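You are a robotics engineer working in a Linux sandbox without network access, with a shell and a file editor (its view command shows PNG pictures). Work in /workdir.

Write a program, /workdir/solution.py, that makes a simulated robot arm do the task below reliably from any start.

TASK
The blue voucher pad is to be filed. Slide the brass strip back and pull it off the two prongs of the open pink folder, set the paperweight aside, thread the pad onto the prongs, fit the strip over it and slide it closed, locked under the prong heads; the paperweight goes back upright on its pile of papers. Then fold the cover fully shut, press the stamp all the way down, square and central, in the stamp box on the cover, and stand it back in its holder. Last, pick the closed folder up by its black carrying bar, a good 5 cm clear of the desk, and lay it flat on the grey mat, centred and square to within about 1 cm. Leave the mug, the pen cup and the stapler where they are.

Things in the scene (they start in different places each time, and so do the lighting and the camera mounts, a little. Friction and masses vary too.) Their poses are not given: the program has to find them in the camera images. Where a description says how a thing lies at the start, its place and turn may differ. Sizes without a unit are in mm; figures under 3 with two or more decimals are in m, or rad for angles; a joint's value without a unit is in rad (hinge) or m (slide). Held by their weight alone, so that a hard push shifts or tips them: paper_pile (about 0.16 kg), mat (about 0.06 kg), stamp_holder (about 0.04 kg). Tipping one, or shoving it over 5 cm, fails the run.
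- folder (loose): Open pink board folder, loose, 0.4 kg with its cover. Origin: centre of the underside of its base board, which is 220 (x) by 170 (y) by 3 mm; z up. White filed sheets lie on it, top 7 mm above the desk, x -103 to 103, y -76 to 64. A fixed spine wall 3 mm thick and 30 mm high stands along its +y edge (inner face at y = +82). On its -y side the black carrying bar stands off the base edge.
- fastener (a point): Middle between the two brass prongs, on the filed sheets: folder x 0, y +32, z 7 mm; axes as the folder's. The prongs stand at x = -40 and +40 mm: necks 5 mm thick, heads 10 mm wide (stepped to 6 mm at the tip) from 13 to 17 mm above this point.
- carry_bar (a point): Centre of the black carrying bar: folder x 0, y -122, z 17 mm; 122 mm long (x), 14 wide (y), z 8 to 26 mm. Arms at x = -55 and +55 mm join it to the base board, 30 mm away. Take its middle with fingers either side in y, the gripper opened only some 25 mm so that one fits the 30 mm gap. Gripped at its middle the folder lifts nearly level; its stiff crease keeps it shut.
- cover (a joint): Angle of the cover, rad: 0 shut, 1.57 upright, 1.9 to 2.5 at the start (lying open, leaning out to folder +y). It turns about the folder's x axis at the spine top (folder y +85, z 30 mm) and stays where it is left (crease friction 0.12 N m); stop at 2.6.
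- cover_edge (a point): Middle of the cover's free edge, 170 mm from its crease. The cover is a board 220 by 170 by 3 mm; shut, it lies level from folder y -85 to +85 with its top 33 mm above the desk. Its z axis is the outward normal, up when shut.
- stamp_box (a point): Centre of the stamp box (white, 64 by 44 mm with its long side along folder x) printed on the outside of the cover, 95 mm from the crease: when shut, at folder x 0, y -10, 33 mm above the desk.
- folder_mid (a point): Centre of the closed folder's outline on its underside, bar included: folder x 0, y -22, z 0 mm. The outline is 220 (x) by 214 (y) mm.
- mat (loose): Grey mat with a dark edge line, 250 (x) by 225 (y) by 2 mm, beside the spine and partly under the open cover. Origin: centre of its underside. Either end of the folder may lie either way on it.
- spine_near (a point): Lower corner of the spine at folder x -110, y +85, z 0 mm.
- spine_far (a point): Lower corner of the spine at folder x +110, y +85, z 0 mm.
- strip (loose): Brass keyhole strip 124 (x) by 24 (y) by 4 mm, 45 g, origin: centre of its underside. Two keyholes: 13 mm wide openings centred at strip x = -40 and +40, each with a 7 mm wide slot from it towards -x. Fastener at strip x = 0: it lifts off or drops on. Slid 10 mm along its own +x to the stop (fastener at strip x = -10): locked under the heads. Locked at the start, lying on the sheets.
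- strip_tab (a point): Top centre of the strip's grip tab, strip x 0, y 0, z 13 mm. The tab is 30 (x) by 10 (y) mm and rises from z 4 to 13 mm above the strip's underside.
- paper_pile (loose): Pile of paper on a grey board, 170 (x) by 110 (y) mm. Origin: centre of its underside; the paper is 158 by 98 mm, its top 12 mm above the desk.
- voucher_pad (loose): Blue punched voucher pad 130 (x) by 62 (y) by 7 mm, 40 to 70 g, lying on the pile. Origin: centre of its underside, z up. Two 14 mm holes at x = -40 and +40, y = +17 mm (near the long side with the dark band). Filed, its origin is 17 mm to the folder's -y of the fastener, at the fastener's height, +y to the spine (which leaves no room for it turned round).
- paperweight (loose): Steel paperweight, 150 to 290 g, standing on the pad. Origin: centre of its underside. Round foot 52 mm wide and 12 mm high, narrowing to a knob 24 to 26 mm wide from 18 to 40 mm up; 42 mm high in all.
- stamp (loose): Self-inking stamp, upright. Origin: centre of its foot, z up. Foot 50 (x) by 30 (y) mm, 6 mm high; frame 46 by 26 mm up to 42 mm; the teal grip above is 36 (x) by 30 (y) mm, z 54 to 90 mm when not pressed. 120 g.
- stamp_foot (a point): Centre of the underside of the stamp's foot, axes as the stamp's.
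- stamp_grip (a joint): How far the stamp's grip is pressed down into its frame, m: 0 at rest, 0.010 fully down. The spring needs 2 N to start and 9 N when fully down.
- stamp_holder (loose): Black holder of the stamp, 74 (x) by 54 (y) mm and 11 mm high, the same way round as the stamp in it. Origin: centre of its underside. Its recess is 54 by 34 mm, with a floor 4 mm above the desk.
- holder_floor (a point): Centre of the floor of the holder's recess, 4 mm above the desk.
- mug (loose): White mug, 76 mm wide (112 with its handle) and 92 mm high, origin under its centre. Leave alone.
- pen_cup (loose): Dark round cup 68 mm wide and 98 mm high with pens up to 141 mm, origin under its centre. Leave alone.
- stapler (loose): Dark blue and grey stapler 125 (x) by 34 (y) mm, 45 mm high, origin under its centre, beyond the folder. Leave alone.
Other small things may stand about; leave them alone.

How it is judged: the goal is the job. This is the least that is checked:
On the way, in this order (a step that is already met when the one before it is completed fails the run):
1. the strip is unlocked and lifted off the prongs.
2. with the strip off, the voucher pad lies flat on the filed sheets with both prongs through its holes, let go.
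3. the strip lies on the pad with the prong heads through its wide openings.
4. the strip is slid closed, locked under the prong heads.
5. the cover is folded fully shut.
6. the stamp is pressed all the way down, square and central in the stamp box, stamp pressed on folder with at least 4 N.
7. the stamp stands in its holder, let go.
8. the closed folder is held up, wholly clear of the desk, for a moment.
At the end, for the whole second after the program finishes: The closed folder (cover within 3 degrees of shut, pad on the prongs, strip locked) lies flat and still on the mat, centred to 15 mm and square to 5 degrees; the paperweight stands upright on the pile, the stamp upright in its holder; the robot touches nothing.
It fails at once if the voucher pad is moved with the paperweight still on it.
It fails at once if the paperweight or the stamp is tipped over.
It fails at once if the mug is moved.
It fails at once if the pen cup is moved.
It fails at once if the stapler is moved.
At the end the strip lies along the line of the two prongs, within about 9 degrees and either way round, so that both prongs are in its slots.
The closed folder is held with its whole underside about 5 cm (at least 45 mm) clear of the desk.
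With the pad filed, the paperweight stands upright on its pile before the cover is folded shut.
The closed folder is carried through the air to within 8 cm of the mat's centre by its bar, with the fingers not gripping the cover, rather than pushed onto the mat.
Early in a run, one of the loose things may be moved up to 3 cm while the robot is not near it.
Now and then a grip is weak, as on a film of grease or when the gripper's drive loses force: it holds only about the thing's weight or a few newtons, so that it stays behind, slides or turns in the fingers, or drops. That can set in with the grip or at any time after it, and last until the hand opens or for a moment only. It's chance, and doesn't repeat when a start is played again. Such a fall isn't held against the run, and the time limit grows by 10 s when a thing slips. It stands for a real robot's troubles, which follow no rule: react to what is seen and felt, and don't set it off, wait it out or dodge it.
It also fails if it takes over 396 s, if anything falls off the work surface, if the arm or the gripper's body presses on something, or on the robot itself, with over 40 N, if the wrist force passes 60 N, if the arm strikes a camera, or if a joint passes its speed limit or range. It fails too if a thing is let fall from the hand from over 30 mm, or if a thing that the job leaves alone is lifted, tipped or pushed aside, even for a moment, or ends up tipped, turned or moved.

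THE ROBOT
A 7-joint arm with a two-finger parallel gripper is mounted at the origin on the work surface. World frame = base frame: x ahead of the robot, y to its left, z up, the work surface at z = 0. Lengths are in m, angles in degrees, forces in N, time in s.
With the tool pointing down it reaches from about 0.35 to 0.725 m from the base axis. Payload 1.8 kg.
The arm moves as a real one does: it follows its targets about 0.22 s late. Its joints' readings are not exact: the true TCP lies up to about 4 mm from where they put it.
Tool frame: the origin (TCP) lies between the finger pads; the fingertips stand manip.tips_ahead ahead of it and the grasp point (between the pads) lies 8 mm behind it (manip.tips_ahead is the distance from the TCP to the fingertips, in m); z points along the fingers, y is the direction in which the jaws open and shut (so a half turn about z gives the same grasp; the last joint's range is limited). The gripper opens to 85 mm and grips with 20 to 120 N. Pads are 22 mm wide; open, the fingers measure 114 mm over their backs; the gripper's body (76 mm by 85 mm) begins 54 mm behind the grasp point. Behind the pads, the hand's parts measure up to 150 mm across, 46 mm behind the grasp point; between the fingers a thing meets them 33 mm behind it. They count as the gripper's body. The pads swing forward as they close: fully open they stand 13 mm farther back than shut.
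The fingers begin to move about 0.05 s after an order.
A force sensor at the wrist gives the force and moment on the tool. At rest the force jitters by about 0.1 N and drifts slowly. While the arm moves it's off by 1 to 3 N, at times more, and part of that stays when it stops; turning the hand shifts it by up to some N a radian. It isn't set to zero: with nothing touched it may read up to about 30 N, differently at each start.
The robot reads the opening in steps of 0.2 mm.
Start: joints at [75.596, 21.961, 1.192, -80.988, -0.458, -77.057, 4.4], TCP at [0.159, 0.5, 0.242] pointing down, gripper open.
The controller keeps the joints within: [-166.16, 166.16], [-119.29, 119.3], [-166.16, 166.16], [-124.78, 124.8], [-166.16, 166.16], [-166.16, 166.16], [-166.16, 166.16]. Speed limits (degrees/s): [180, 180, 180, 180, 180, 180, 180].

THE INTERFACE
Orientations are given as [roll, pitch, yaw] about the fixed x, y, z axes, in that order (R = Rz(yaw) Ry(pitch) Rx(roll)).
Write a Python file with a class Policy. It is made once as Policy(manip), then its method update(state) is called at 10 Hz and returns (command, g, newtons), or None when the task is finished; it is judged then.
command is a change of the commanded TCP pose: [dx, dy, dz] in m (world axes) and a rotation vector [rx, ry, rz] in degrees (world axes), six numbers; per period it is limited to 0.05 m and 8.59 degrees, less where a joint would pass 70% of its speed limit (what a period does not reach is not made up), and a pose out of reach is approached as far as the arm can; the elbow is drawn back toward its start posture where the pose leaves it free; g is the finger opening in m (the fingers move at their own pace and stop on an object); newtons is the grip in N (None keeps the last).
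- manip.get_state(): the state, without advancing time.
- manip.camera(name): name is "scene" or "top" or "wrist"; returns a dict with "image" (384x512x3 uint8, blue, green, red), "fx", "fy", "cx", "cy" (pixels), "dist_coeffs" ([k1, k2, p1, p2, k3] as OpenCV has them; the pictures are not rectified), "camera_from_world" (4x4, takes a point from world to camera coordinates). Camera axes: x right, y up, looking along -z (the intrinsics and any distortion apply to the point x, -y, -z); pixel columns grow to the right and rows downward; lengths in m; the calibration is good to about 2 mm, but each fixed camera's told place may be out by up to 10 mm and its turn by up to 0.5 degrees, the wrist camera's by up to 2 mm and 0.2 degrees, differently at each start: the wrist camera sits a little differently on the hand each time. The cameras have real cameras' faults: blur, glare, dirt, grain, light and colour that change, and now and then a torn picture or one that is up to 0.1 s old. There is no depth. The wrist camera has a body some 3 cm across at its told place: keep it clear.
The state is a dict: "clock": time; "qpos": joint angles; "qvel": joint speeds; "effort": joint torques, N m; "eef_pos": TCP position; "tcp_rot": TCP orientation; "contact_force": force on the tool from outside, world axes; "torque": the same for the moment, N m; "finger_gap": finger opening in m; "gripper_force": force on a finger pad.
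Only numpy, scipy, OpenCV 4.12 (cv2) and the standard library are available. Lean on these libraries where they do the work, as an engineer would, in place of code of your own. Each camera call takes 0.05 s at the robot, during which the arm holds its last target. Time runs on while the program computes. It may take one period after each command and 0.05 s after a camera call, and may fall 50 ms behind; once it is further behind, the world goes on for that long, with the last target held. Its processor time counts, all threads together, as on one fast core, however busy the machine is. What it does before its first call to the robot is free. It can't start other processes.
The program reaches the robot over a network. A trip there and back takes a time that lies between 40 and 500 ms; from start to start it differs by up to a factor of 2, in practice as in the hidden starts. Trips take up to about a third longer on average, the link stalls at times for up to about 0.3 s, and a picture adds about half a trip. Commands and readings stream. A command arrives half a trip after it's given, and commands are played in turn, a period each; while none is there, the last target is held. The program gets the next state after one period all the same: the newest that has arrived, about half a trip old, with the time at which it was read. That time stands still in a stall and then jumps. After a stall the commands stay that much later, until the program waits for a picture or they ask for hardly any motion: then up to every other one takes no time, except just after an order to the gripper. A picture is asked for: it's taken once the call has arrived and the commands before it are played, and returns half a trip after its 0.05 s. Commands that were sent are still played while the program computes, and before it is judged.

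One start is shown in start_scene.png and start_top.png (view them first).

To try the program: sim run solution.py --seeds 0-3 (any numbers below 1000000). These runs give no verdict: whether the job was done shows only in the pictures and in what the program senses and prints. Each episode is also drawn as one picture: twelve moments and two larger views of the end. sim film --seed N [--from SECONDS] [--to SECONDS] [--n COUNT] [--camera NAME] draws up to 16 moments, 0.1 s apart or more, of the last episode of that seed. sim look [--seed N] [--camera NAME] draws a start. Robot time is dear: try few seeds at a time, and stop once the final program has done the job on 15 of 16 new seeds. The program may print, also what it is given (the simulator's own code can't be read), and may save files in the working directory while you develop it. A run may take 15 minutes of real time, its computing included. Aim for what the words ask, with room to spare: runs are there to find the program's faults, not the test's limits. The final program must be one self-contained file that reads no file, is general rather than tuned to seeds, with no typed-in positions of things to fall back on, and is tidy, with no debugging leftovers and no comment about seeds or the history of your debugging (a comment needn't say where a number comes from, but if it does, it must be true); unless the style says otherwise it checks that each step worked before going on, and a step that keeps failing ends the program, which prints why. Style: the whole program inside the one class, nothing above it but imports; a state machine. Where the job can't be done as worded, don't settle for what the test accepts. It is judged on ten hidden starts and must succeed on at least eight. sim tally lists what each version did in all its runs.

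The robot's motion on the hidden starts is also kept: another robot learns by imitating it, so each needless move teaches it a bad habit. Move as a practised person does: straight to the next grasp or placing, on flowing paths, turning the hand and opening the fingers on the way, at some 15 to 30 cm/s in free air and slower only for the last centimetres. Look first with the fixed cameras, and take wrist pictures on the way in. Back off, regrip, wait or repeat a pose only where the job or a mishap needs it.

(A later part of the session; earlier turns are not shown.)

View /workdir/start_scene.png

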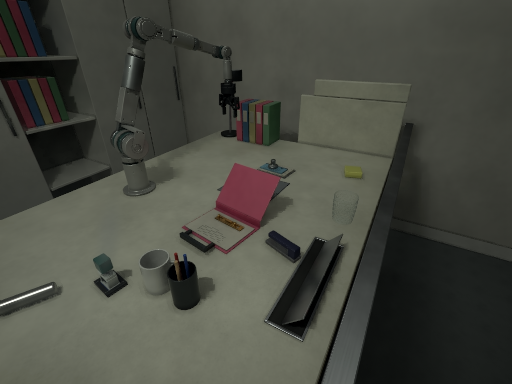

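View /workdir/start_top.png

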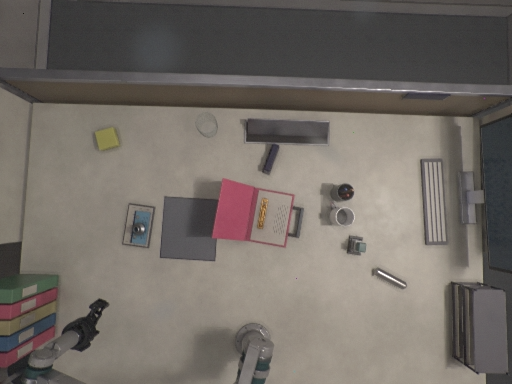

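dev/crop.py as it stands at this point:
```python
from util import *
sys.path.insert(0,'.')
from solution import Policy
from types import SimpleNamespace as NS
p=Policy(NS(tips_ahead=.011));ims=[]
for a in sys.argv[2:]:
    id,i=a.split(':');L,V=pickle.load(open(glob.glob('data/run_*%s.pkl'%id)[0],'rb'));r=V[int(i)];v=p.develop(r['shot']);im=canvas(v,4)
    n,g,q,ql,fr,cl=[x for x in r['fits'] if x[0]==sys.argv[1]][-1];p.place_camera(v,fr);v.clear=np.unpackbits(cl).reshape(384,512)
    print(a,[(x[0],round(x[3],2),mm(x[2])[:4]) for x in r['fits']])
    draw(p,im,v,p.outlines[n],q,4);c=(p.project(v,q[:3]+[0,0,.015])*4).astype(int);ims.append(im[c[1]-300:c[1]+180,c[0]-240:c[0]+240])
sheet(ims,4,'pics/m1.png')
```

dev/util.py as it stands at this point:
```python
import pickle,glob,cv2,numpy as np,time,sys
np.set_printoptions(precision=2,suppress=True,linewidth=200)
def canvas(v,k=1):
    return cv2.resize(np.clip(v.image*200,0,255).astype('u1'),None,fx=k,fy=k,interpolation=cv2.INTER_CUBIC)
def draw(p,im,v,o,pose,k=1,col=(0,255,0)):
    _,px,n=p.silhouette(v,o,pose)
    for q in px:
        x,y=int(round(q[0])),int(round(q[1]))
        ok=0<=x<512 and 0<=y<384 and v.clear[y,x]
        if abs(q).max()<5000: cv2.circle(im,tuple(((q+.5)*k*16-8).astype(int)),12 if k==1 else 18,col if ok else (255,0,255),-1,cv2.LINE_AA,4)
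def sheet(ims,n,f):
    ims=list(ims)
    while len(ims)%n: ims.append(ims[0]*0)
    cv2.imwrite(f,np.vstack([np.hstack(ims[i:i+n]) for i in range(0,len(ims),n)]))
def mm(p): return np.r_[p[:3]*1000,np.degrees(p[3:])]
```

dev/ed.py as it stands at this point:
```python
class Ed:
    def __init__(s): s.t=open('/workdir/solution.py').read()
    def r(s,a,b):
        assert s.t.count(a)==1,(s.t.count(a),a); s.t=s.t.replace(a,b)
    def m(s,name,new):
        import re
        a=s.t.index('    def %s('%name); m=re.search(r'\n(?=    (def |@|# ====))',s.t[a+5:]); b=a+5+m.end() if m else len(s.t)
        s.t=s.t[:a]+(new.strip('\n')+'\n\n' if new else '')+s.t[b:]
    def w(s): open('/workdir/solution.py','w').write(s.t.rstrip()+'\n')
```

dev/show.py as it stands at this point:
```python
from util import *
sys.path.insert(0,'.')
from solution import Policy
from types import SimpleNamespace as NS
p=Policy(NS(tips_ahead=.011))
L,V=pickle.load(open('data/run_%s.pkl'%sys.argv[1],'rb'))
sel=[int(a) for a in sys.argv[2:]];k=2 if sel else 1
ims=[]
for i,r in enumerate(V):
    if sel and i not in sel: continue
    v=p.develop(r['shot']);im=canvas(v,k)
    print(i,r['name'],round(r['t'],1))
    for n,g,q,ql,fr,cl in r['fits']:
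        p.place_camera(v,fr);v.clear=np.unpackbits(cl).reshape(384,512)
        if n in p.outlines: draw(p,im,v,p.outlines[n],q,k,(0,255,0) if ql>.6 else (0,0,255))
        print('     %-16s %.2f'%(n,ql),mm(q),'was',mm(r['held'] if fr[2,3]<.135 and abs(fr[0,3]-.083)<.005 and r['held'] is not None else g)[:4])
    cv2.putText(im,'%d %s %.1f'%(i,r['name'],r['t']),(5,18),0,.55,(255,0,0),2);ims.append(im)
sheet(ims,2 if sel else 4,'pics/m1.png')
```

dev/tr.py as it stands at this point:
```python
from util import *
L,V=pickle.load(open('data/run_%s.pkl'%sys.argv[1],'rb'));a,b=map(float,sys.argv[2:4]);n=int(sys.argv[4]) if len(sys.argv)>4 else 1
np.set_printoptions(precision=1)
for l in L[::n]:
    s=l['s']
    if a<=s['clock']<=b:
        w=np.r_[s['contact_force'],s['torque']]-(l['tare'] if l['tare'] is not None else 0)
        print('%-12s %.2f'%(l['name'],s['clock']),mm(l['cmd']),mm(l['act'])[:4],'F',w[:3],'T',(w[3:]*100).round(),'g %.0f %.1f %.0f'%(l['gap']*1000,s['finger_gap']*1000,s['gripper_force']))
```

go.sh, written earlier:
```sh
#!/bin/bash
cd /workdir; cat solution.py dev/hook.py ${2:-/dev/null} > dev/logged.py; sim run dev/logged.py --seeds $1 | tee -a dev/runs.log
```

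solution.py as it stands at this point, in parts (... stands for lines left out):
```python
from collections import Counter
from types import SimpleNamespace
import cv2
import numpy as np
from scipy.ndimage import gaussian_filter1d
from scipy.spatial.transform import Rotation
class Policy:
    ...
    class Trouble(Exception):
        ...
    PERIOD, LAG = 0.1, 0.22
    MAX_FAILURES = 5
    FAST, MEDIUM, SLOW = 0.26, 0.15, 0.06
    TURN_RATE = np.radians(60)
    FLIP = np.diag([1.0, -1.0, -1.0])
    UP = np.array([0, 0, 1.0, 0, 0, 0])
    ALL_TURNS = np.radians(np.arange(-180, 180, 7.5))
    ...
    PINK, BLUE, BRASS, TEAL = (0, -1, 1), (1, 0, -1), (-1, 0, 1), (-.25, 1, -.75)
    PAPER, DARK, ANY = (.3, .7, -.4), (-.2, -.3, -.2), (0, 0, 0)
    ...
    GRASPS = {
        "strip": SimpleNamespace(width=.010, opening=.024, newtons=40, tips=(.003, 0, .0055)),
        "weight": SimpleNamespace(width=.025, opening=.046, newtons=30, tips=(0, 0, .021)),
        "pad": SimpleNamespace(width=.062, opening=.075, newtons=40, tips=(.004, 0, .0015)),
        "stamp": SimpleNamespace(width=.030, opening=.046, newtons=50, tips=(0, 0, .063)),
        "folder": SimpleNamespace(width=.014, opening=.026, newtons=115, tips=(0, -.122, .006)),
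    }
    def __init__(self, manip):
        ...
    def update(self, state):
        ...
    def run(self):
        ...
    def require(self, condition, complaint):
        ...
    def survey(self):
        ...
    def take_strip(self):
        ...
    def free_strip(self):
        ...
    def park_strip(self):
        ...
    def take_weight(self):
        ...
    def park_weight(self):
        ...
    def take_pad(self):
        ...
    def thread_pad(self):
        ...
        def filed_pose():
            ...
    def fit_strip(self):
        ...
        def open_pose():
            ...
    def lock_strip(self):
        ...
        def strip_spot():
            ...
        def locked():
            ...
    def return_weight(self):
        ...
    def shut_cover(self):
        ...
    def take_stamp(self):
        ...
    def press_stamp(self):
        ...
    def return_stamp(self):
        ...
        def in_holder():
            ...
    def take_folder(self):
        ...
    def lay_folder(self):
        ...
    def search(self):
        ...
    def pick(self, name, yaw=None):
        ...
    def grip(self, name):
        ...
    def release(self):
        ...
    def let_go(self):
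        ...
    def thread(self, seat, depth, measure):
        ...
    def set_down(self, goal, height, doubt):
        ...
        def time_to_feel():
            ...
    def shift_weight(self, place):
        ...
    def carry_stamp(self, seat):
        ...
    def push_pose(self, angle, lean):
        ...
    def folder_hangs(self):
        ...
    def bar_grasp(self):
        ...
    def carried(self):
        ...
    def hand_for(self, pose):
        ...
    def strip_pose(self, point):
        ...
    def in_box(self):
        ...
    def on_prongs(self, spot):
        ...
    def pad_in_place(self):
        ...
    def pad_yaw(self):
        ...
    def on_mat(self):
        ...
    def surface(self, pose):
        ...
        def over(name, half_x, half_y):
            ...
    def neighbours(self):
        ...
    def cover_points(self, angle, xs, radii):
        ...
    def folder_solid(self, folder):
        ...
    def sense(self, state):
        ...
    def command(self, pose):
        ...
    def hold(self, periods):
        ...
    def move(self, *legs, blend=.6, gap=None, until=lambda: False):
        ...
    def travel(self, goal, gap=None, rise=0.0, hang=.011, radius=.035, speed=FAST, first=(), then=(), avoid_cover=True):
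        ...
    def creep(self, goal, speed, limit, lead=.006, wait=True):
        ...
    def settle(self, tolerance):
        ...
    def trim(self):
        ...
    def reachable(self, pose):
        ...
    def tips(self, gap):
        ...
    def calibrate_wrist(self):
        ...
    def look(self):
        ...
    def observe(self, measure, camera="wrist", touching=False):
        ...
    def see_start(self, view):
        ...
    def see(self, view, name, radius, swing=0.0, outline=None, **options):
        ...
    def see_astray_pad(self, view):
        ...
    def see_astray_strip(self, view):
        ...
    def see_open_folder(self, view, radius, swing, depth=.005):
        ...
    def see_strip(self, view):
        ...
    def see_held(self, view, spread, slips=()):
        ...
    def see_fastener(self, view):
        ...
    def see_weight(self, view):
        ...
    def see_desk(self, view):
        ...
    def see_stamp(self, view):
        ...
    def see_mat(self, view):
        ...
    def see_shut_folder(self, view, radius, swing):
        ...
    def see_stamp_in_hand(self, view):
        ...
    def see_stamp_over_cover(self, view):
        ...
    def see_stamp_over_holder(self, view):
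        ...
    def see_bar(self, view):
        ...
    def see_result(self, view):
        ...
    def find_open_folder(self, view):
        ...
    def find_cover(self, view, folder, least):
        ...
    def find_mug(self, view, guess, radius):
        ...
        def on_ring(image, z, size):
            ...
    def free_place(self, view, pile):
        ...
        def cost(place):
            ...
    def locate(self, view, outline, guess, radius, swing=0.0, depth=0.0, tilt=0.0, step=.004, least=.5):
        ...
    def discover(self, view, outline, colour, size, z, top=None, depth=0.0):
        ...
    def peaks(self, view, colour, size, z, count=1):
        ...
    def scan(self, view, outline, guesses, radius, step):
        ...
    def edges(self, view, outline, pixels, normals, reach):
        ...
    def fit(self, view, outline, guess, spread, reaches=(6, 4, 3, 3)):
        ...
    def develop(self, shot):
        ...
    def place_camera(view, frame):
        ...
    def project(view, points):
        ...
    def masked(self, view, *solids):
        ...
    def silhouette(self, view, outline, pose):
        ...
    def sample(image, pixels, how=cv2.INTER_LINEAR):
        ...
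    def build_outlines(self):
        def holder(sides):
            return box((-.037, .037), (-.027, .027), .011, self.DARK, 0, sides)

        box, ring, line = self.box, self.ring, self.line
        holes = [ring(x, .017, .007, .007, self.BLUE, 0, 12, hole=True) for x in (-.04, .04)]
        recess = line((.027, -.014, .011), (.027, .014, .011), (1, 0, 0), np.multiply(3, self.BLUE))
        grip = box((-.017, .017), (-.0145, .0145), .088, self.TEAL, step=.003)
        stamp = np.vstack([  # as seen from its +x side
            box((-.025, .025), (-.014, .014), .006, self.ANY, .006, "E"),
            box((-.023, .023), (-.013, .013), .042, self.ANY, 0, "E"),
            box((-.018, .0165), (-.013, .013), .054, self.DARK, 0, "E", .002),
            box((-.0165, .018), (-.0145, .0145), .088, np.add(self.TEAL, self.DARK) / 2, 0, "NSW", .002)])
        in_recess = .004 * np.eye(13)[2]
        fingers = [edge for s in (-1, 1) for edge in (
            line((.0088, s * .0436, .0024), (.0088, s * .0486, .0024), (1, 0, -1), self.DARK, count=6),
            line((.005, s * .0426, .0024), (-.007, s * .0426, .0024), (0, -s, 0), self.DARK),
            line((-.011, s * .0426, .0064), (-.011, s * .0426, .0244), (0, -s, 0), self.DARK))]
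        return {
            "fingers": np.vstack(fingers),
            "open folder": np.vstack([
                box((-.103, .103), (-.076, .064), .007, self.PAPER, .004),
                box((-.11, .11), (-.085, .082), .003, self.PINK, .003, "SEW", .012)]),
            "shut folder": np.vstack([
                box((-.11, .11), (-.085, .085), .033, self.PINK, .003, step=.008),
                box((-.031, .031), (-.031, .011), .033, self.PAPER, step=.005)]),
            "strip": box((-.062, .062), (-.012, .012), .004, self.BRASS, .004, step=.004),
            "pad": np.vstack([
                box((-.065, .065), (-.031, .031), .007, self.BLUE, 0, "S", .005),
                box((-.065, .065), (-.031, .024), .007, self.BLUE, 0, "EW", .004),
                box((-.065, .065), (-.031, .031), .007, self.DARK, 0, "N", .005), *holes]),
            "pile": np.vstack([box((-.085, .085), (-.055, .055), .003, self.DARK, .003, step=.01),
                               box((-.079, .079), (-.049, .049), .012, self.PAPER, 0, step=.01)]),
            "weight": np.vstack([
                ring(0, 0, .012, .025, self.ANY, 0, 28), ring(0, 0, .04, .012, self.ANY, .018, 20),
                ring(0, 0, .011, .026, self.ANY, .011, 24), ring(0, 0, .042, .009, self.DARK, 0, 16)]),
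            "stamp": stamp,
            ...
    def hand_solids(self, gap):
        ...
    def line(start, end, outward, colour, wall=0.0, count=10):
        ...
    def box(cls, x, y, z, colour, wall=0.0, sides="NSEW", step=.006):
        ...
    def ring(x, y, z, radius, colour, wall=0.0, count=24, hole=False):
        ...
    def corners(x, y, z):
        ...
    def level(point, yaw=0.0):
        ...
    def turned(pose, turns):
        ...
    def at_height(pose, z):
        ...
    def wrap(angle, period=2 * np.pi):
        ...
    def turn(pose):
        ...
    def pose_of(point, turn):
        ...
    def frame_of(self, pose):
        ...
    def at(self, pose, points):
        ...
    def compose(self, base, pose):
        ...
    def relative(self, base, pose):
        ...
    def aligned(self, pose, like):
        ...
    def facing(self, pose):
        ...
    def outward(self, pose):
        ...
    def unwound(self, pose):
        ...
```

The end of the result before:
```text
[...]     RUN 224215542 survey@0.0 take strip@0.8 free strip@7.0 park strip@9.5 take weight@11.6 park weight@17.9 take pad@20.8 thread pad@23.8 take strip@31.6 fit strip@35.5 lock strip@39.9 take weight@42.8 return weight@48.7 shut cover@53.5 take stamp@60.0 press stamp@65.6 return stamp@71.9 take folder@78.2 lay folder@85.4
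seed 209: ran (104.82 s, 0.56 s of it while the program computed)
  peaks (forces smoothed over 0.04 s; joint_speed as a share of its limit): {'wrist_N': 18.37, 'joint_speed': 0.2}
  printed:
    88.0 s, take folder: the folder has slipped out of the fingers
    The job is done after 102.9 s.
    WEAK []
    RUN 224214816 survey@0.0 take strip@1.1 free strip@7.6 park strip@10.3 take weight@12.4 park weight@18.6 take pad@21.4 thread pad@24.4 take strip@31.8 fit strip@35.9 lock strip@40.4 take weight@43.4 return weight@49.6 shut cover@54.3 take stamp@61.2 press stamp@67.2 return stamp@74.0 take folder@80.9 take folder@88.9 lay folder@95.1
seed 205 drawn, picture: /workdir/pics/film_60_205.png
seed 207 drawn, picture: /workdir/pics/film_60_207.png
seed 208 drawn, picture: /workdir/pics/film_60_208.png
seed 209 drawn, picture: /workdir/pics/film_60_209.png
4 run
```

```bash
cd /workdir && python3 dev/crop.py weight 223280261:11 223280261:10 223280261:4; cat > dev/t13.py <<'E'
from util import *
sys.path.insert(0,'.')
from solution import Policy
from types import SimpleNamespace as NS
p=Policy(NS(tips_ahead=.011));R=[]
for f in sorted(glob.glob('data/run_*'))[6:]:
    L,V=pickle.load(open(f,'rb'))
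    for i,r in enumerate(V):
        w=[x for x in r['fits'] if x[0]=='weight']
        if w:
            n,g,q,ql,fr,cl=w[-1];v=p.develop(r['shot']);p.place_camera(v,fr);v.clear=np.unpackbits(cl).reshape(384,512);o=p.outlines['weight']
            g=p.scan(v,o,[q+[.003,-.005,0,0,0,0]],.045,.002)[0]
            bad=p.scan(v,o,[q+[.0,.085,0,0,0,0]],.03,.002)[0]
            R.append((*[p.fit(v,o,g,[.01,.01,0,0,0,0],k)[1] for k in ((3,2,2),(4,3,3))],np.linalg.norm(g-q)*1000,p.fit(v,o,bad,[.01,.01,0,0,0,0],(4,3,3))[1],int(f[9:18]),i))
R.sort()
for r in R[:6]: print(np.round(r[:4],2),r[4:])
print(len(R),'decoys',np.sort([r[3] for r in R])[-5:],'max shift',np.sort([r[2] for r in R])[-5:])
E
python3 dev/t13.py
```

View /workdir/pics/m1.png

```text
223280261:11 [('weight', np.float64(0.35), array([423.65, 389.44,  12.28, -10.01]))]
223280261:10 [('weight', np.float64(0.38), array([571.69, 363.87,   0.28, -16.43]))]
223280261:4 [('pad', np.float64(0.9), array([420.49, 389.29,  11.35, -16.43])), ('pile', np.float64(0.83), array([421.8 , 389.11,  -0.42, -10.01])), ('weight', np.float64(0.62), array([413.85, 395.17,  18.52, -16.43]))]
[0.33 0.33 1.41 0.11] (223280261, 11)
[0.47 0.42 1.41 0.14] (223280261, 10)
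[0.55 0.53 1.41 0.14] (219920588, 11)
[0.55 0.53 1.41 0.18] (223649132, 10)
[0.56 0.56 1.41 0.19] (223649270, 12)
[0.57 0.58 1.41 0.05] (223280190, 10)
100 decoys [0.25 0.26 0.28 0.31 0.36] max shift [5.1  5.1  5.1  7.07 7.07]
```

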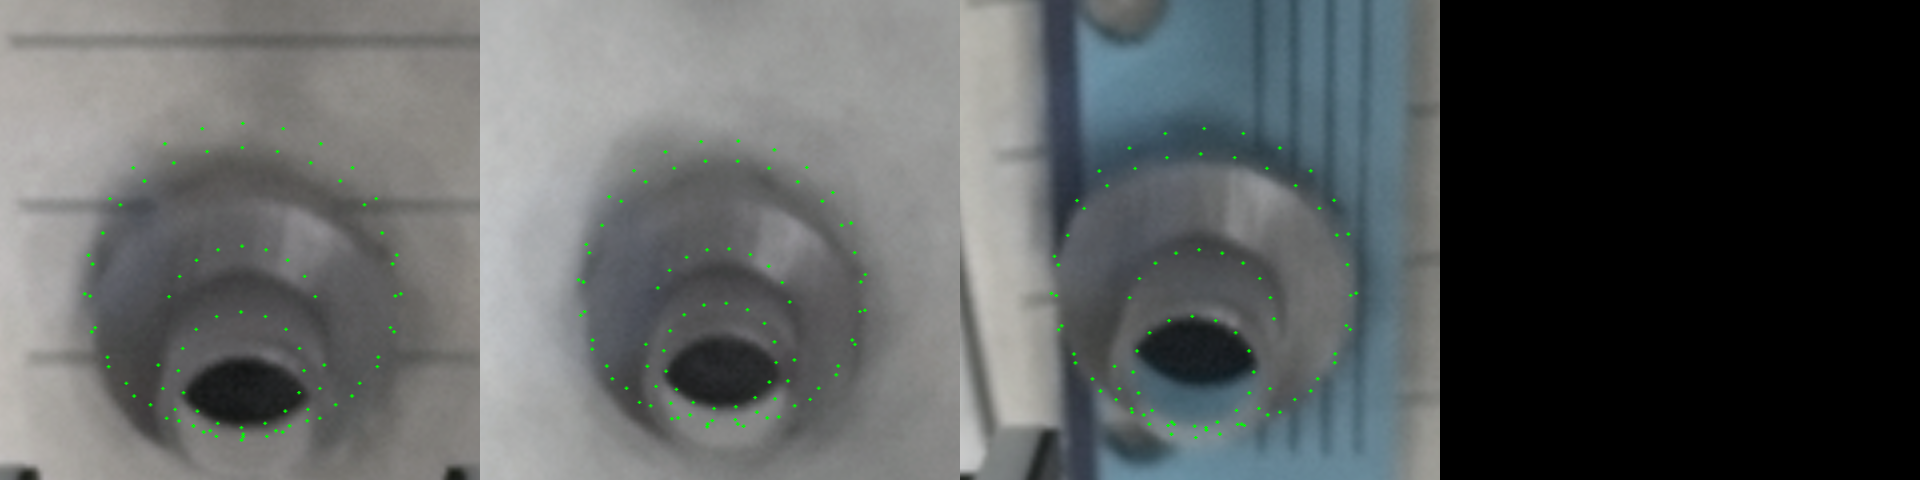

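```bash
cd /workdir && python3 - <<'E'
import sys;sys.path.insert(0,'dev')
from ed import *
e=Ed()
e.r('''            "weight": np.vstack([
                ring(0, 0, .012, .025, self.ANY, 0, 28), ring(0, 0, .04, .012, self.ANY, .018, 20),
                ring(0, 0, .011, .026, self.ANY, .011, 24), ring(0, 0, .042, .009, self.DARK, 0, 16)]),
''','''            "weight": np.vstack([  # foot, cone, knob, and the lens-shaped dark reflection on the knob
                ring(0, 0, .011, .026, self.ANY, .011, 24), ring(0, 0, .012, .025, self.ANY, 0, 28),
                ring(0, 0, .04, .012, self.ANY, .018, 20), ring(0, 0, .027, .009, self.DARK, -.015, 16)]),
''')
e.w()
E
python3 dev/t13.py; sed -i "s/^    p.outlines\['weight'\]=np.vstack(.*);out=\[\]/    out=[]/; s/(4,3,3))/(3,2,2))/; s/^def run/W=W[-60:]\ndef run/" dev/t12.py; python3 dev/t12.py 0 0 0 0 0
```

View /workdir/pics/m1.png

```text
[0.49 0.49 7.07 0.07] (223280261, 11)
[0.59 0.57 5.1  0.12] (223280261, 10)
[0.62 0.6  1.41 0.14] (219920588, 11)
[0.62 0.61 1.41 0.18] (223649132, 10)
[0.62 0.62 1.41 0.17] (223649270, 12)
[0.62 0.68 1.41 0.14] (224215542, 9)
100 decoys [0.26 0.27 0.27 0.28 0.36] max shift [5.1  5.1  7.07 7.07 7.07]
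0.0 0.0 0.0 0.0 0.0 q mean 0.71 min 0.49 [-0.43  0.1 ] [1.62 0.39]
```

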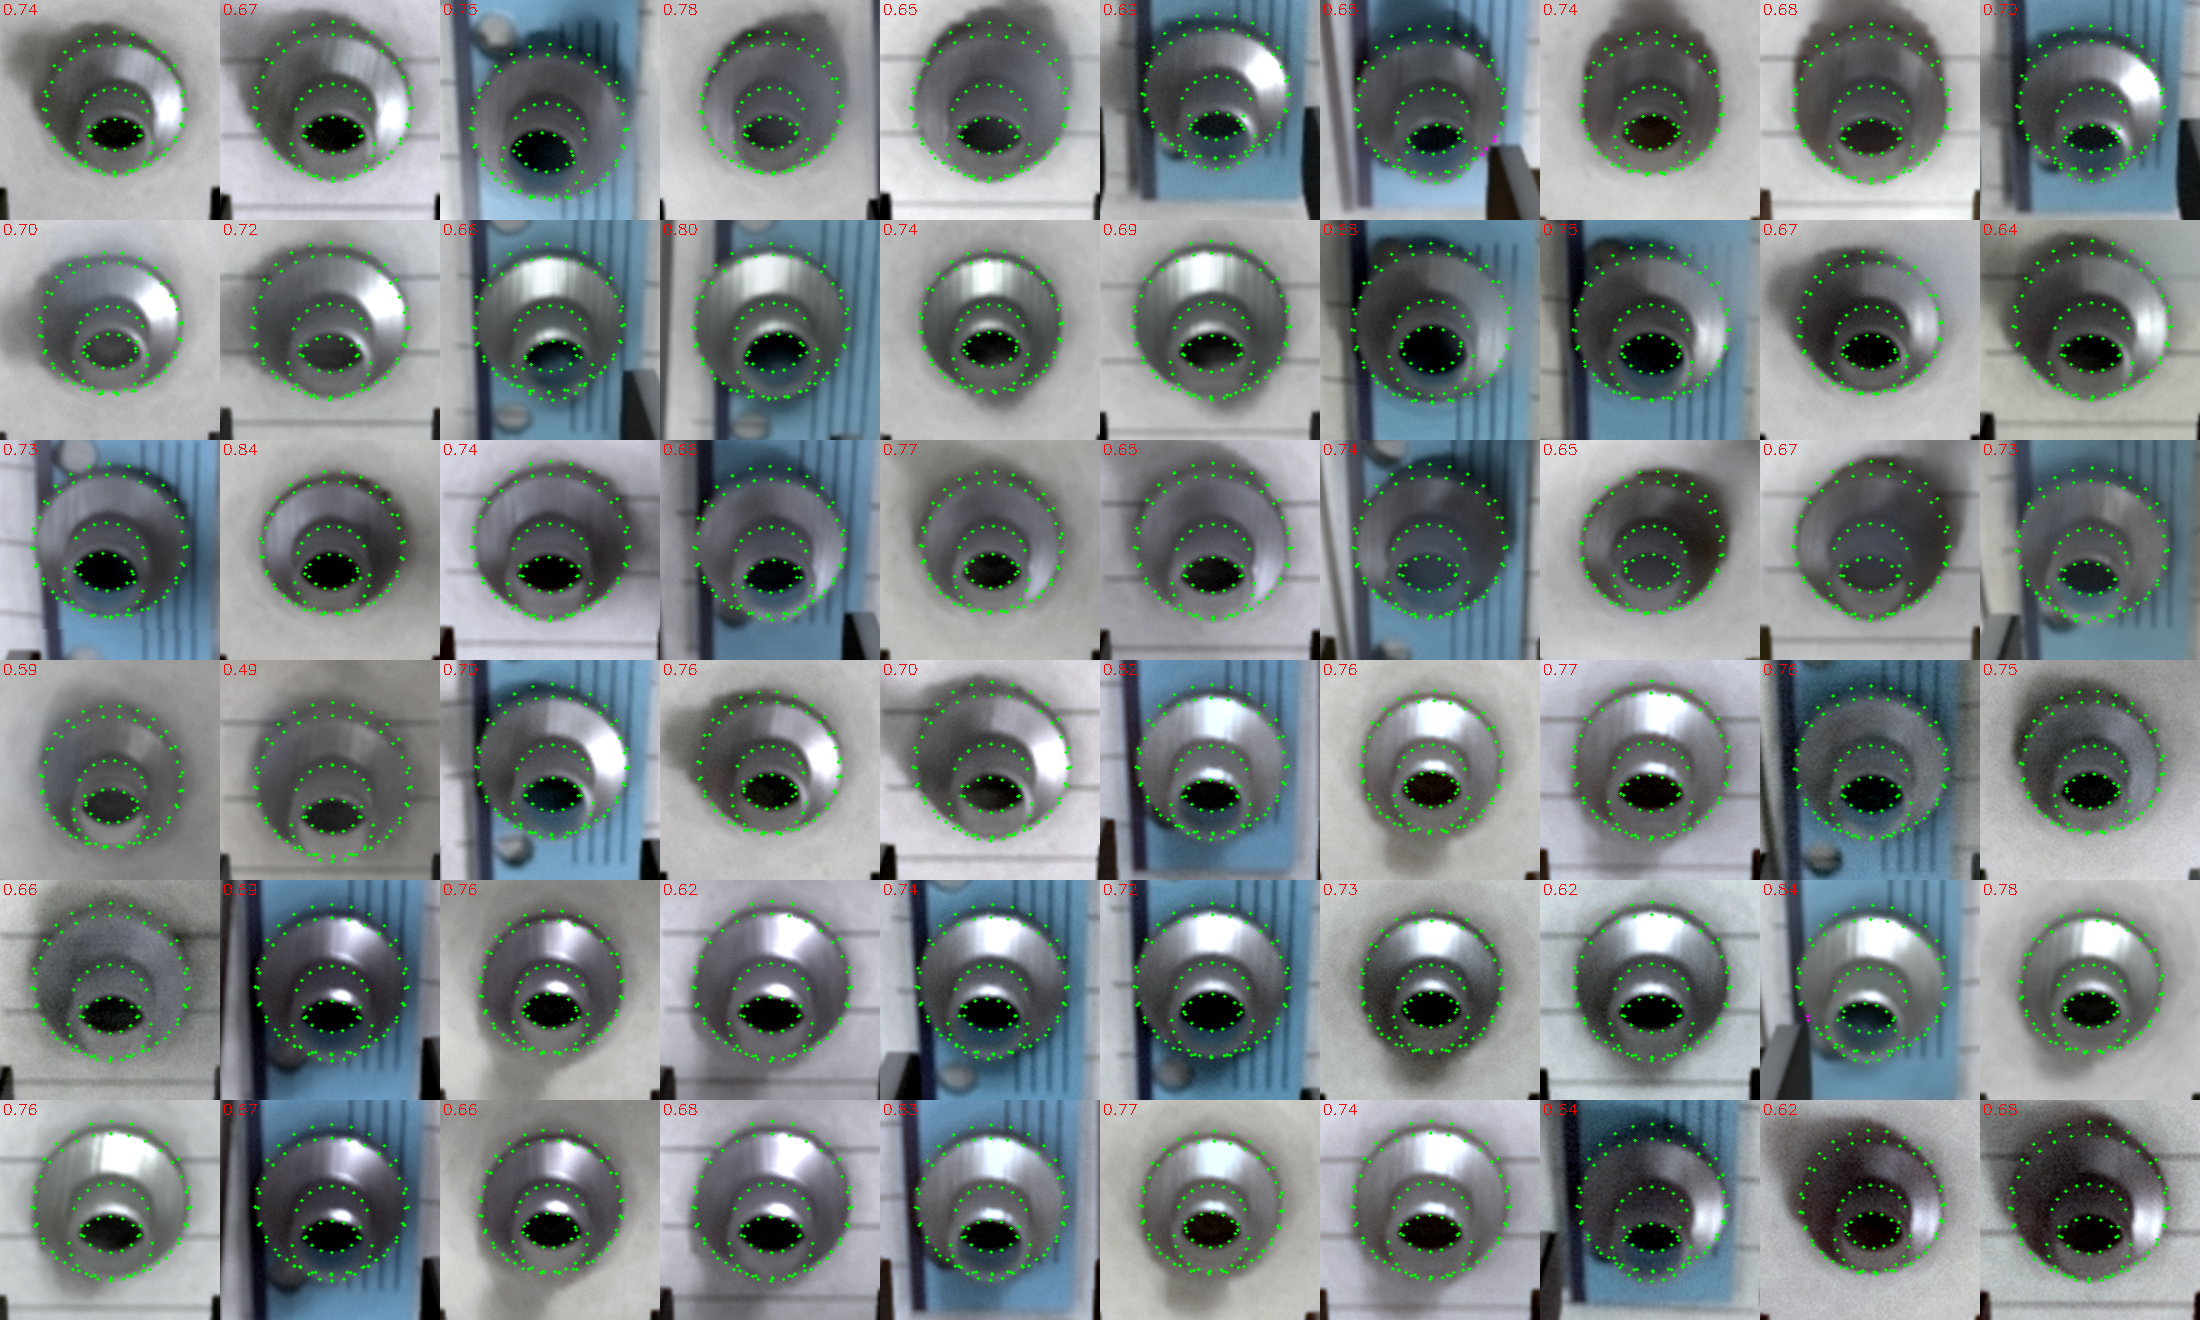

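```bash
cd /workdir && md5sum solution.py; dev/go.sh 300-303 | cut -c1-200; dev/go.sh 304-307 | cut -c1-200
```

```text
da0e6fe5d0faa91ece1e935761edfde4  solution.py
seed 300: ran (106.34 s, 0.62 s of it while the program computed)
  peaks (forces smoothed over 0.04 s; joint_speed as a share of its limit): {'wrist_N': 19.73, 'joint_speed': 0.19}
  printed:
    8.8 s, free strip: the strip has slipped out of the fingers
    The job is done after 104.6 s.
    WEAK [['free strip', 7.5, 13, 0.7]]
    RUN 224521210 survey@0.0 take strip@0.8 free strip@7.4 take strip@9.8 free strip@13.6 park strip@16.0 take weight@18.5 park weight@25.3 take pad@30.3 thread pad@33.1 take strip@41.2 fit strip@45.4
seed 301: ran (96.95 s, 0.52 s of it while the program computed)
  peaks (forces smoothed over 0.04 s; joint_speed as a share of its limit): {'wrist_N': 16.28, 'joint_speed': 0.25}
  printed:
    The job is done after 95.1 s.
    WEAK []
    RUN 224521300 survey@0.0 take strip@1.0 free strip@7.4 park strip@9.8 take weight@11.9 park weight@18.3 take pad@21.1 thread pad@24.1 take strip@32.1 fit strip@36.8 lock strip@41.1 take weight@44.
seed 302: ran (96.36 s, 0.5 s of it while the program computed)
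  peaks (forces smoothed over 0.04 s; joint_speed as a share of its limit): {'wrist_N': 19.96, 'joint_speed': 0.3}
  printed:
    The job is done after 94.3 s.
    WEAK []
    RUN 224521115 survey@0.0 take strip@0.9 free strip@7.3 park strip@9.7 take weight@11.8 park weight@18.2 take pad@21.2 thread pad@24.3 take strip@31.8 fit strip@36.1 lock strip@40.7 take weight@43.
seed 303: ran (106.08 s, 0.41 s of it while the program computed)
  peaks (forces smoothed over 0.04 s; joint_speed as a share of its limit): {'wrist_N': 16.87, 'joint_speed': 0.22}
  printed:
    19.9 s, park weight: the weight has slipped out of the fingers
    57.3 s, return weight: the weight has slipped out of the fingers
    The job is done after 104.3 s.
    WEAK [['park weight', 18.9, 10, 8.0], ['return weight', 56.5, 8, 8.0]]
    RUN 224521271 survey@0.0 take strip@1.0 free strip@7.6 park strip@10.1 take weight@12.2 park weight@18.8 take weight@20.9 park weight@24.7 take pad@27.6 thread pad@30.5 take strip@38.2 fit strip@4
seed 300 drawn, picture: /workdir/pics/film_64_300.png
seed 301 drawn, picture: /workdir/pics/film_64_301.png
seed 302 drawn, picture: /workdir/pics/film_64_302.png
seed 303 drawn, picture: /workdir/pics/film_64_303.png
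4 run
seed 304: ran (109.26 s, 0.58 s of it while the program computed)
  peaks (forces smoothed over 0.04 s; joint_speed as a share of its limit): {'wrist_N': 19.89, 'joint_speed': 0.24}
  printed:
    37.2 s, fit strip: the strip has slipped out of the fingers
    The job is done after 107.4 s.
    WEAK [['fit strip', 36.3, 9, 5.2], ['fit strip', 42.5, 3, 3.5]]
    RUN 224861432 survey@0.0 take strip@1.0 free strip@7.3 park strip@10.0 take weight@12.1 park weight@18.5 take pad@21.2 thread pad@24.1 take strip@31.8 fit strip@36.2 take strip@38.1 fit strip@42.0
seed 305: ran (116.31 s, 0.58 s of it while the program computed)
  peaks (forces smoothed over 0.04 s; joint_speed as a share of its limit): {'wrist_N': 18.77, 'joint_speed': 0.41}
  printed:
    76.8 s: the stamp caught on the way down
    80.2 s: the stamp caught on the way down
    83.6 s: the stamp caught on the way down
    84.5 s, return stamp: the stamp does not go down into place
    The job is done after 114.5 s.
    WEAK []
    RUN 224861860 survey@0.0 take strip@1.0 free strip@7.5 park strip@10.2 take weight@12.3 park weight@18.6 take pad@21.5 thread pad@24.4 take strip@32.2 fit strip@36.6 lock strip@41.1 take weight@44
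seed 306: ran (101.25 s, 0.45 s of it while the program computed)
  peaks (forces smoothed over 0.04 s; joint_speed as a share of its limit): {'wrist_N': 20.09, 'joint_speed': 0.22}
  printed:
    51.4 s, return weight: the weight has slipped out of the fingers
    The job is done after 99.5 s.
    WEAK [['return weight', 51.3, 1, 10.4]]
    RUN 224861253 survey@0.0 take strip@1.0 free strip@7.5 park strip@10.1 take weight@12.2 park weight@18.7 take pad@21.5 thread pad@24.4 take strip@32.1 fit strip@36.7 lock strip@41.0 take weight@43
seed 307: ran (96.65 s, 0.57 s of it while the program computed)
  peaks (forces smoothed over 0.04 s; joint_speed as a share of its limit): {'wrist_N': 17.87, 'joint_speed': 0.23}
  printed:
    The job is done after 94.9 s.
    WEAK []
    RUN 224861225 survey@0.0 take strip@1.1 free strip@7.7 park strip@10.4 take weight@12.5 park weight@18.8 take pad@21.7 thread pad@24.8 take strip@32.8 fit strip@37.1 lock strip@41.5 take weight@44
seed 304 drawn, picture: /workdir/pics/film_68_304.png
seed 305 drawn, picture: /workdir/pics/film_68_305.png
seed 306 drawn, picture: /workdir/pics/film_68_306.png
seed 307 drawn, picture: /workdir/pics/film_68_307.png
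4 run
```

```bash
cd /workdir && python3 dev/show.py 224861860 | grep -A40 -E "^[0-9]+ take stamp" | grep -E "holder|stamp" | cut -c1-130; python3 dev/crop.py holder 224861860:15 224861860:16 224861860:17 224861860:19 >/dev/null;  python3 dev/tr.py 224861860 67 69.5 2 | cut -c1-150; python3 dev/tr.py 224861860 75.5 84 2 | cut -c1-150
```

View /workdir/pics/m1.png

```text
12 take stamp 63.2
     stamp in holder  0.75 [ 582.99 -279.1    -0.3    -2.17    0.      0.  ] was [ 583.05 -280.11   -0.3    -1.8 ]
13 take stamp 63.7
14 press stamp 69.4
     stamp            0.91 [  1.39   0.   -73.37   0.    -0.07   0.13] was [  0.55   0.   -74.04   0.  ]
15 return stamp 74.7
     stamp            0.70 [  1.37   0.   -73.38   0.    -0.07   0.13] was [  1.39   0.   -73.37   0.  ]
     holder           0.70 [ 585.01 -278.12   -0.3    -2.16    0.      0.  ] was [ 583.99 -278.1    -0.3    -2.17]
16 return stamp 78.0
     stamp            0.77 [  1.46   0.   -73.27   0.    -0.07   0.13] was [  1.37   0.   -73.38   0.  ]
     holder           0.70 [ 585.73 -277.21   -0.3    -2.03    0.      0.  ] was [ 584.01 -277.12   -0.3    -2.16]
17 return stamp 81.3
     stamp            0.74 [  1.47   0.   -73.26   0.    -0.07   0.13] was [  1.46   0.   -73.27   0.  ]
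     holder           0.74 [ 582.8  -277.05   -0.3    -2.38    0.      0.  ] was [ 583.73 -277.21   -0.3    -2.03]
18 take stamp 91.8
     stamp            0.99 [557.24 -98.49  32.74  -0.6    0.     0.  ] was [558.22 -98.92  32.74  -0.59]
19 return stamp 96.9
     stamp            0.77 [  0.83   0.   -73.57   0.     0.01   0.03] was [  0.04   0.   -73.88   0.  ]
     holder           0.87 [ 578.85 -276.23   -0.3    -3.24    0.      0.  ] was [ 578.8  -277.05   -0.3    -2.38]
press stamp  67.08 [ 583.  -279.1   82.3   -2.2    0.     0. ] [ 582.5 -279.7   77.4   -2.2] F [-0.3  0.8  2.2] T [-2.  8. -0.] g 0 29.1 52
press stamp  67.28 [ 583.  -279.1   87.6   -2.2    0.     0. ] [ 582.5 -279.7   77.4   -2.2] F [-0.4  1.   2.4] T [-0.  9.  0.] g 0 29.1 52
press stamp  67.45 [ 583.  -279.1  100.7   -2.2    0.    -0. ] [ 582.5 -279.7   77.4   -2.2] F [0.3 0.5 2.2] T [-4. -2.  1.] g 0 29.1 52
press stamp  67.70 [ 582.3 -274.1  123.7   -2.1    0.    -0. ] [ 580.8 -277.7   78.1   -2.3] F [-0.1  0.7 -0.5] T [ 2. -1. -1.] g 0 29.1 52
press stamp  67.90 [ 578.7 -247.8  134.9   -1.9    0.    -0. ] [ 581.1 -278.2   87.1   -2.2] F [ 0.2  0.5 -0.6] T [-2. -0.  1.] g 0 29.1 52
press stamp  68.09 [ 573.3 -208.8  137.    -1.6    0.    -0.1] [ 582.2 -278.2  103.3   -2.2] F [ 1.3  0.4 -0.7] T [-1. -1.  1.] g 0 29.1 52
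press stamp  68.23 [ 567.9 -169.2  138.7   -1.2    0.    -0.1] [ 581.1 -277.3  118.4   -2.2] F [ 0.3 -1.1 -1.1] T [-12.   2.   2.] g 0 29.1 52
press stamp  68.48 [ 562.5 -130.2  140.4   -0.9    0.1   -0.1] [ 580.6 -246.9  134.5   -1.9] F [ 1.2  0.3 -0.9] T [-3.  1.  1.] g 0 29.1 52
press stamp  68.67 [ 558.9 -103.5  141.5   -0.6    0.1   -0.1] [ 575.3 -213.7  137.2   -1.6] F [ 0.2 -0.4 -1.4] T [-1. -0.  1.] g 0 29.1 52
press stamp  68.90 [558.1 -98.3 141.7  -0.6   0.1  -0.1] [ 569.2 -167.9  139.7   -1.2] F [-0.3  0.8  0.4] T [-0.  1.  1.] g 0 29.1 52
press stamp  69.08 [558.1 -98.2 141.7  -0.6   0.1  -0.1] [ 564.5 -132.1  141.3   -0.8] F [-0.1  0.5 -0.8] T [-0. -0. -0.] g 0 29.1 52
press stamp  69.28 [558.1 -98.2 141.7  -0.6   0.1  -0.1] [ 560.4 -105.5  141.8   -0.4] F [ 0.7  0.2 -1. ] T [ 3. -3.  0.] g 0 29.1 52
return stamp 75.60 [ 583.7 -277.9   88.8   -2.2    0.1   -0.1] [ 582.1 -279.1  112.4   -2.2] F [ 0.2 -0.9  0. ] T [-1. -1. -1.] g 0 29.1 52
return stamp 75.77 [ 583.7 -277.9   86.5   -2.2    0.1   -0.1] [ 582.7 -279.3  108.9   -2.2] F [-0.  -0.7 -0.4] T [-0. -1. -2.] g 0 29.1 52
return stamp 76.02 [ 583.7 -277.9   86.5   -2.2    0.1   -0.1] [ 582.8 -278.9   95.8   -2.2] F [-0.  -0.4 -0.3] T [-0.  0. -0.] g 0 29.1 52
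return stamp 76.21 [ 583.7 -277.9   84.    -2.2    0.1   -0.1] [ 583.1 -278.7   89.2   -2.2] F [ 0.1 -0.8  0.4] T [-1.  1. -1.] g 0 29.1 52
return stamp 76.41 [ 583.7 -277.9   81.    -2.2    0.1   -0.1] [ 583.3 -278.5   87.    -2.2] F [ 0.4 -0.5 -0.4] T [ 0. -0. -1.] g 0 29.1 52
return stamp 76.61 [ 583.7 -277.9   80.4   -2.2    0.1   -0.1] [ 583.5 -278.2   86.4   -2.2] F [ 0.3 -0.8  0.3] T [-1.  0. -0.] g 0 29.1 52
return stamp 76.79 [ 583.7 -277.9   79.8   -2.2    0.1   -0.1] [ 583.4 -278.2   84.4   -2.1] F [ 0.2 -0.3  3. ] T [ 6. -5.  0.] g 0 29.1 52
return stamp 77.01 [ 583.7 -277.9   88.5   -2.2    0.1   -0.1] [ 583.5 -278.    81.5   -2.1] F [-0.1 -1.1 -0.2] T [-6. -0. -2.] g 0 29.1 53
return stamp 77.21 [ 583.7 -277.9  100.5   -2.2    0.1   -0.1] [ 583.4 -276.9   79.4   -2.1] F [-0.  -0.8  0.1] T [ 1. -1. -0.] g 0 29.1 53
return stamp 77.42 [ 583.7 -277.9  110.9   -2.2    0.1   -0.1] [ 583.3 -276.7   79.3   -2.1] F [ 0.8 -1.  -0.2] T [-2. -1. -0.] g 0 29.1 53
return stamp 77.62 [ 583.7 -277.9  112.1   -2.2    0.1   -0.1] [ 582.  -276.3   85.5   -2.1] F [ 0.1 -0.9 -0.8] T [ 0.  0. -1.] g 0 29.1 53
return stamp 77.80 [ 583.7 -277.9  112.1   -2.2    0.1   -0.1] [ 583.1 -277.5   98.5   -2.2] F [ 0.5 -0.5  0. ] T [-1. -1. -0.] g 0 29.1 53
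return stamp 78.02 [ 583.7 -277.9  111.7   -2.2    0.1   -0.1] [ 583.5 -277.9  111.8   -2.2] F [-0.   0.3  0.7] T [ 0. -1.  0.] g 0 29.1 53
return stamp 78.62 [ 584.8 -277.6  103.1   -2.1    0.1   -0.1] [ 583.5 -277.9  111.9   -2.2] F [0.  0.  0.2] T [ 1. -0.  0.] g 0 29.1 53
return stamp 78.87 [ 586.1 -277.1   91.8   -2.     0.1   -0.1] [ 583.5 -277.9  111.9   -2.2] F [ 0.1 -0.1  0.1] T [ 1. -1. -0.] g 0 29.1 53
return stamp 78.99 [ 586.4 -277.1   87.    -2.     0.1   -0.1] [ 583.6 -277.9  111.9   -2.2] F [-0.1  0.1 -0.1] T [1. 0. 1.] g 0 29.1 53
return stamp 79.27 [ 586.4 -277.1   86.4   -2.     0.1   -0.1] [ 586.8 -279.   105.3   -2.2] F [0.5 0.7 1.1] T [ 1. -2. -0.] g 0 29.1 53
return stamp 79.46 [ 586.4 -277.1   86.4   -2.     0.1   -0.1] [ 585.7 -278.4   93.6   -2.2] F [0.2 0.  0.6] T [-1. -1.  1.] g 0 29.1 53
return stamp 79.61 [ 586.4 -277.1   82.9   -2.     0.1   -0.1] [ 585.9 -277.9   88.9   -2.1] F [0.1 0.4 0.9] T [0. 0. 0.] g 0 29.1 53
return stamp 79.85 [ 586.4 -277.1   80.7   -2.     0.1   -0.1] [ 586.2 -277.2   86.7   -2. ] F [0.4 0.2 0.5] T [-0. -1.  1.] g 0 29.1 53
return stamp 80.03 [ 586.4 -277.1   79.8   -2.     0.1   -0.1] [ 586.3 -277.2   85.8   -2. ] F [0.1 0.4 0.3] T [-0. -0.  0.] g 0 29.1 53
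return stamp 80.27 [ 586.4 -277.1   83.2   -2.     0.1   -0.1] [ 586.4 -277.2   83.5   -1.9] F [-1.1  0.8  4.3] T [13. 14.  1.] g 0 29.1 54
return stamp 80.46 [ 586.4 -277.1   94.8   -2.     0.1   -0.1] [ 586.4 -277.2   81.7   -2. ] F [-1.4  1.1  5.7] T [16. 17.  3.] g 0 29.1 54
return stamp 80.66 [ 586.4 -277.1  106.8   -2.     0.1   -0.1] [ 586.4 -277.2   80.9   -2. ] F [-1.3  0.9  6.1] T [18. 18.  2.] g 0 29.1 54
return stamp 80.86 [ 586.4 -277.1  112.1   -2.     0.1   -0.1] [ 586.2 -277.1   81.3   -2. ] F [ 0.7 -0.1  4.9] T [ -9. -35.  -1.] g 0 29.1 54
return stamp 81.06 [ 586.4 -277.1  112.1   -2.     0.1   -0.1] [ 583.3 -274.    90.3   -2.3] F [-1.6  1.2  0.6] T [4. 7. 1.] g 0 29.1 53
return stamp 81.27 [ 586.4 -277.1  112.1   -2.     0.1   -0.1] [ 586.9 -275.6  104.4   -2.1] F [-0.1  0.1  1.4] T [-0. -1.  1.] g 0 29.1 53
return stamp 81.93 [ 585.3 -277.   108.9   -2.1    0.1   -0.1] [ 586.2 -277.1  111.9   -2.1] F [0.1 0.5 0. ] T [0. 0. 1.] g 0 29.1 53
return stamp 82.12 [ 581.8 -276.8   97.7   -2.3    0.1   -0.1] [ 586.2 -277.1  112.    -2. ] F [0.  0.4 0. ] T [-0.  0.  1.] g 0 29.1 53
return stamp 82.32 [ 579.5 -276.7   89.    -2.4    0.1   -0.1] [ 586.2 -277.1  112.    -2. ] F [-0.1  0.3 -0. ] T [-0. -0.  1.] g 0 29.1 53
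return stamp 82.53 [ 579.4 -276.7   86.4   -2.4    0.1   -0.1] [ 586.6 -277.   108.5   -2. ] F [0.2 1.1 0.3] T [ 1. -2.  1.] g 0 29.1 53
return stamp 82.72 [ 579.4 -276.7   86.4   -2.4    0.1   -0.1] [ 583.3 -276.1  100.9   -2.1] F [ 0.   0.6 -0.1] T [ 0. -0.  1.] g 0 29.1 53
return stamp 82.95 [ 579.4 -276.7   85.1   -2.4    0.1   -0.1] [ 579.7 -276.5   91.1   -2.3] F [-0.6  0.4  0.4] T [-0.  1. -1.] g 0 29.1 53
return stamp 83.11 [ 579.4 -276.7   81.8   -2.4    0.1   -0.1] [ 579.3 -276.7   87.8   -2.4] F [-0.3  0.5  0.7] T [-1.  1. -0.] g 0 29.1 53
return stamp 83.33 [ 579.4 -276.7   80.6   -2.4    0.1   -0.1] [ 579.3 -276.8   86.6   -2.4] F [-0.2  0.4  0.6] T [-2. -0.  0.] g 0 29.1 53
return stamp 83.49 [ 579.4 -276.7   79.6   -2.4    0.1   -0.1] [ 579.3 -276.8   85.6   -2.4] F [0.3 0.7 0.4] T [-0.  0.  2.] g 0 29.1 53
return stamp 83.71 [ 579.4 -276.7   82.9   -2.4    0.1   -0.1] [ 580.  -276.8   82.9   -2.6] F [-0.   1.   0.8] T [-2. -1.  1.] g 0 29.1 53
return stamp 83.93 [ 579.4 -276.7   94.6   -2.4    0.1   -0.1] [ 579.6 -276.2   80.6   -2.4] F [-0.3  0.4  0.5] T [-1. -0. -1.] g 0 29.1 53
```

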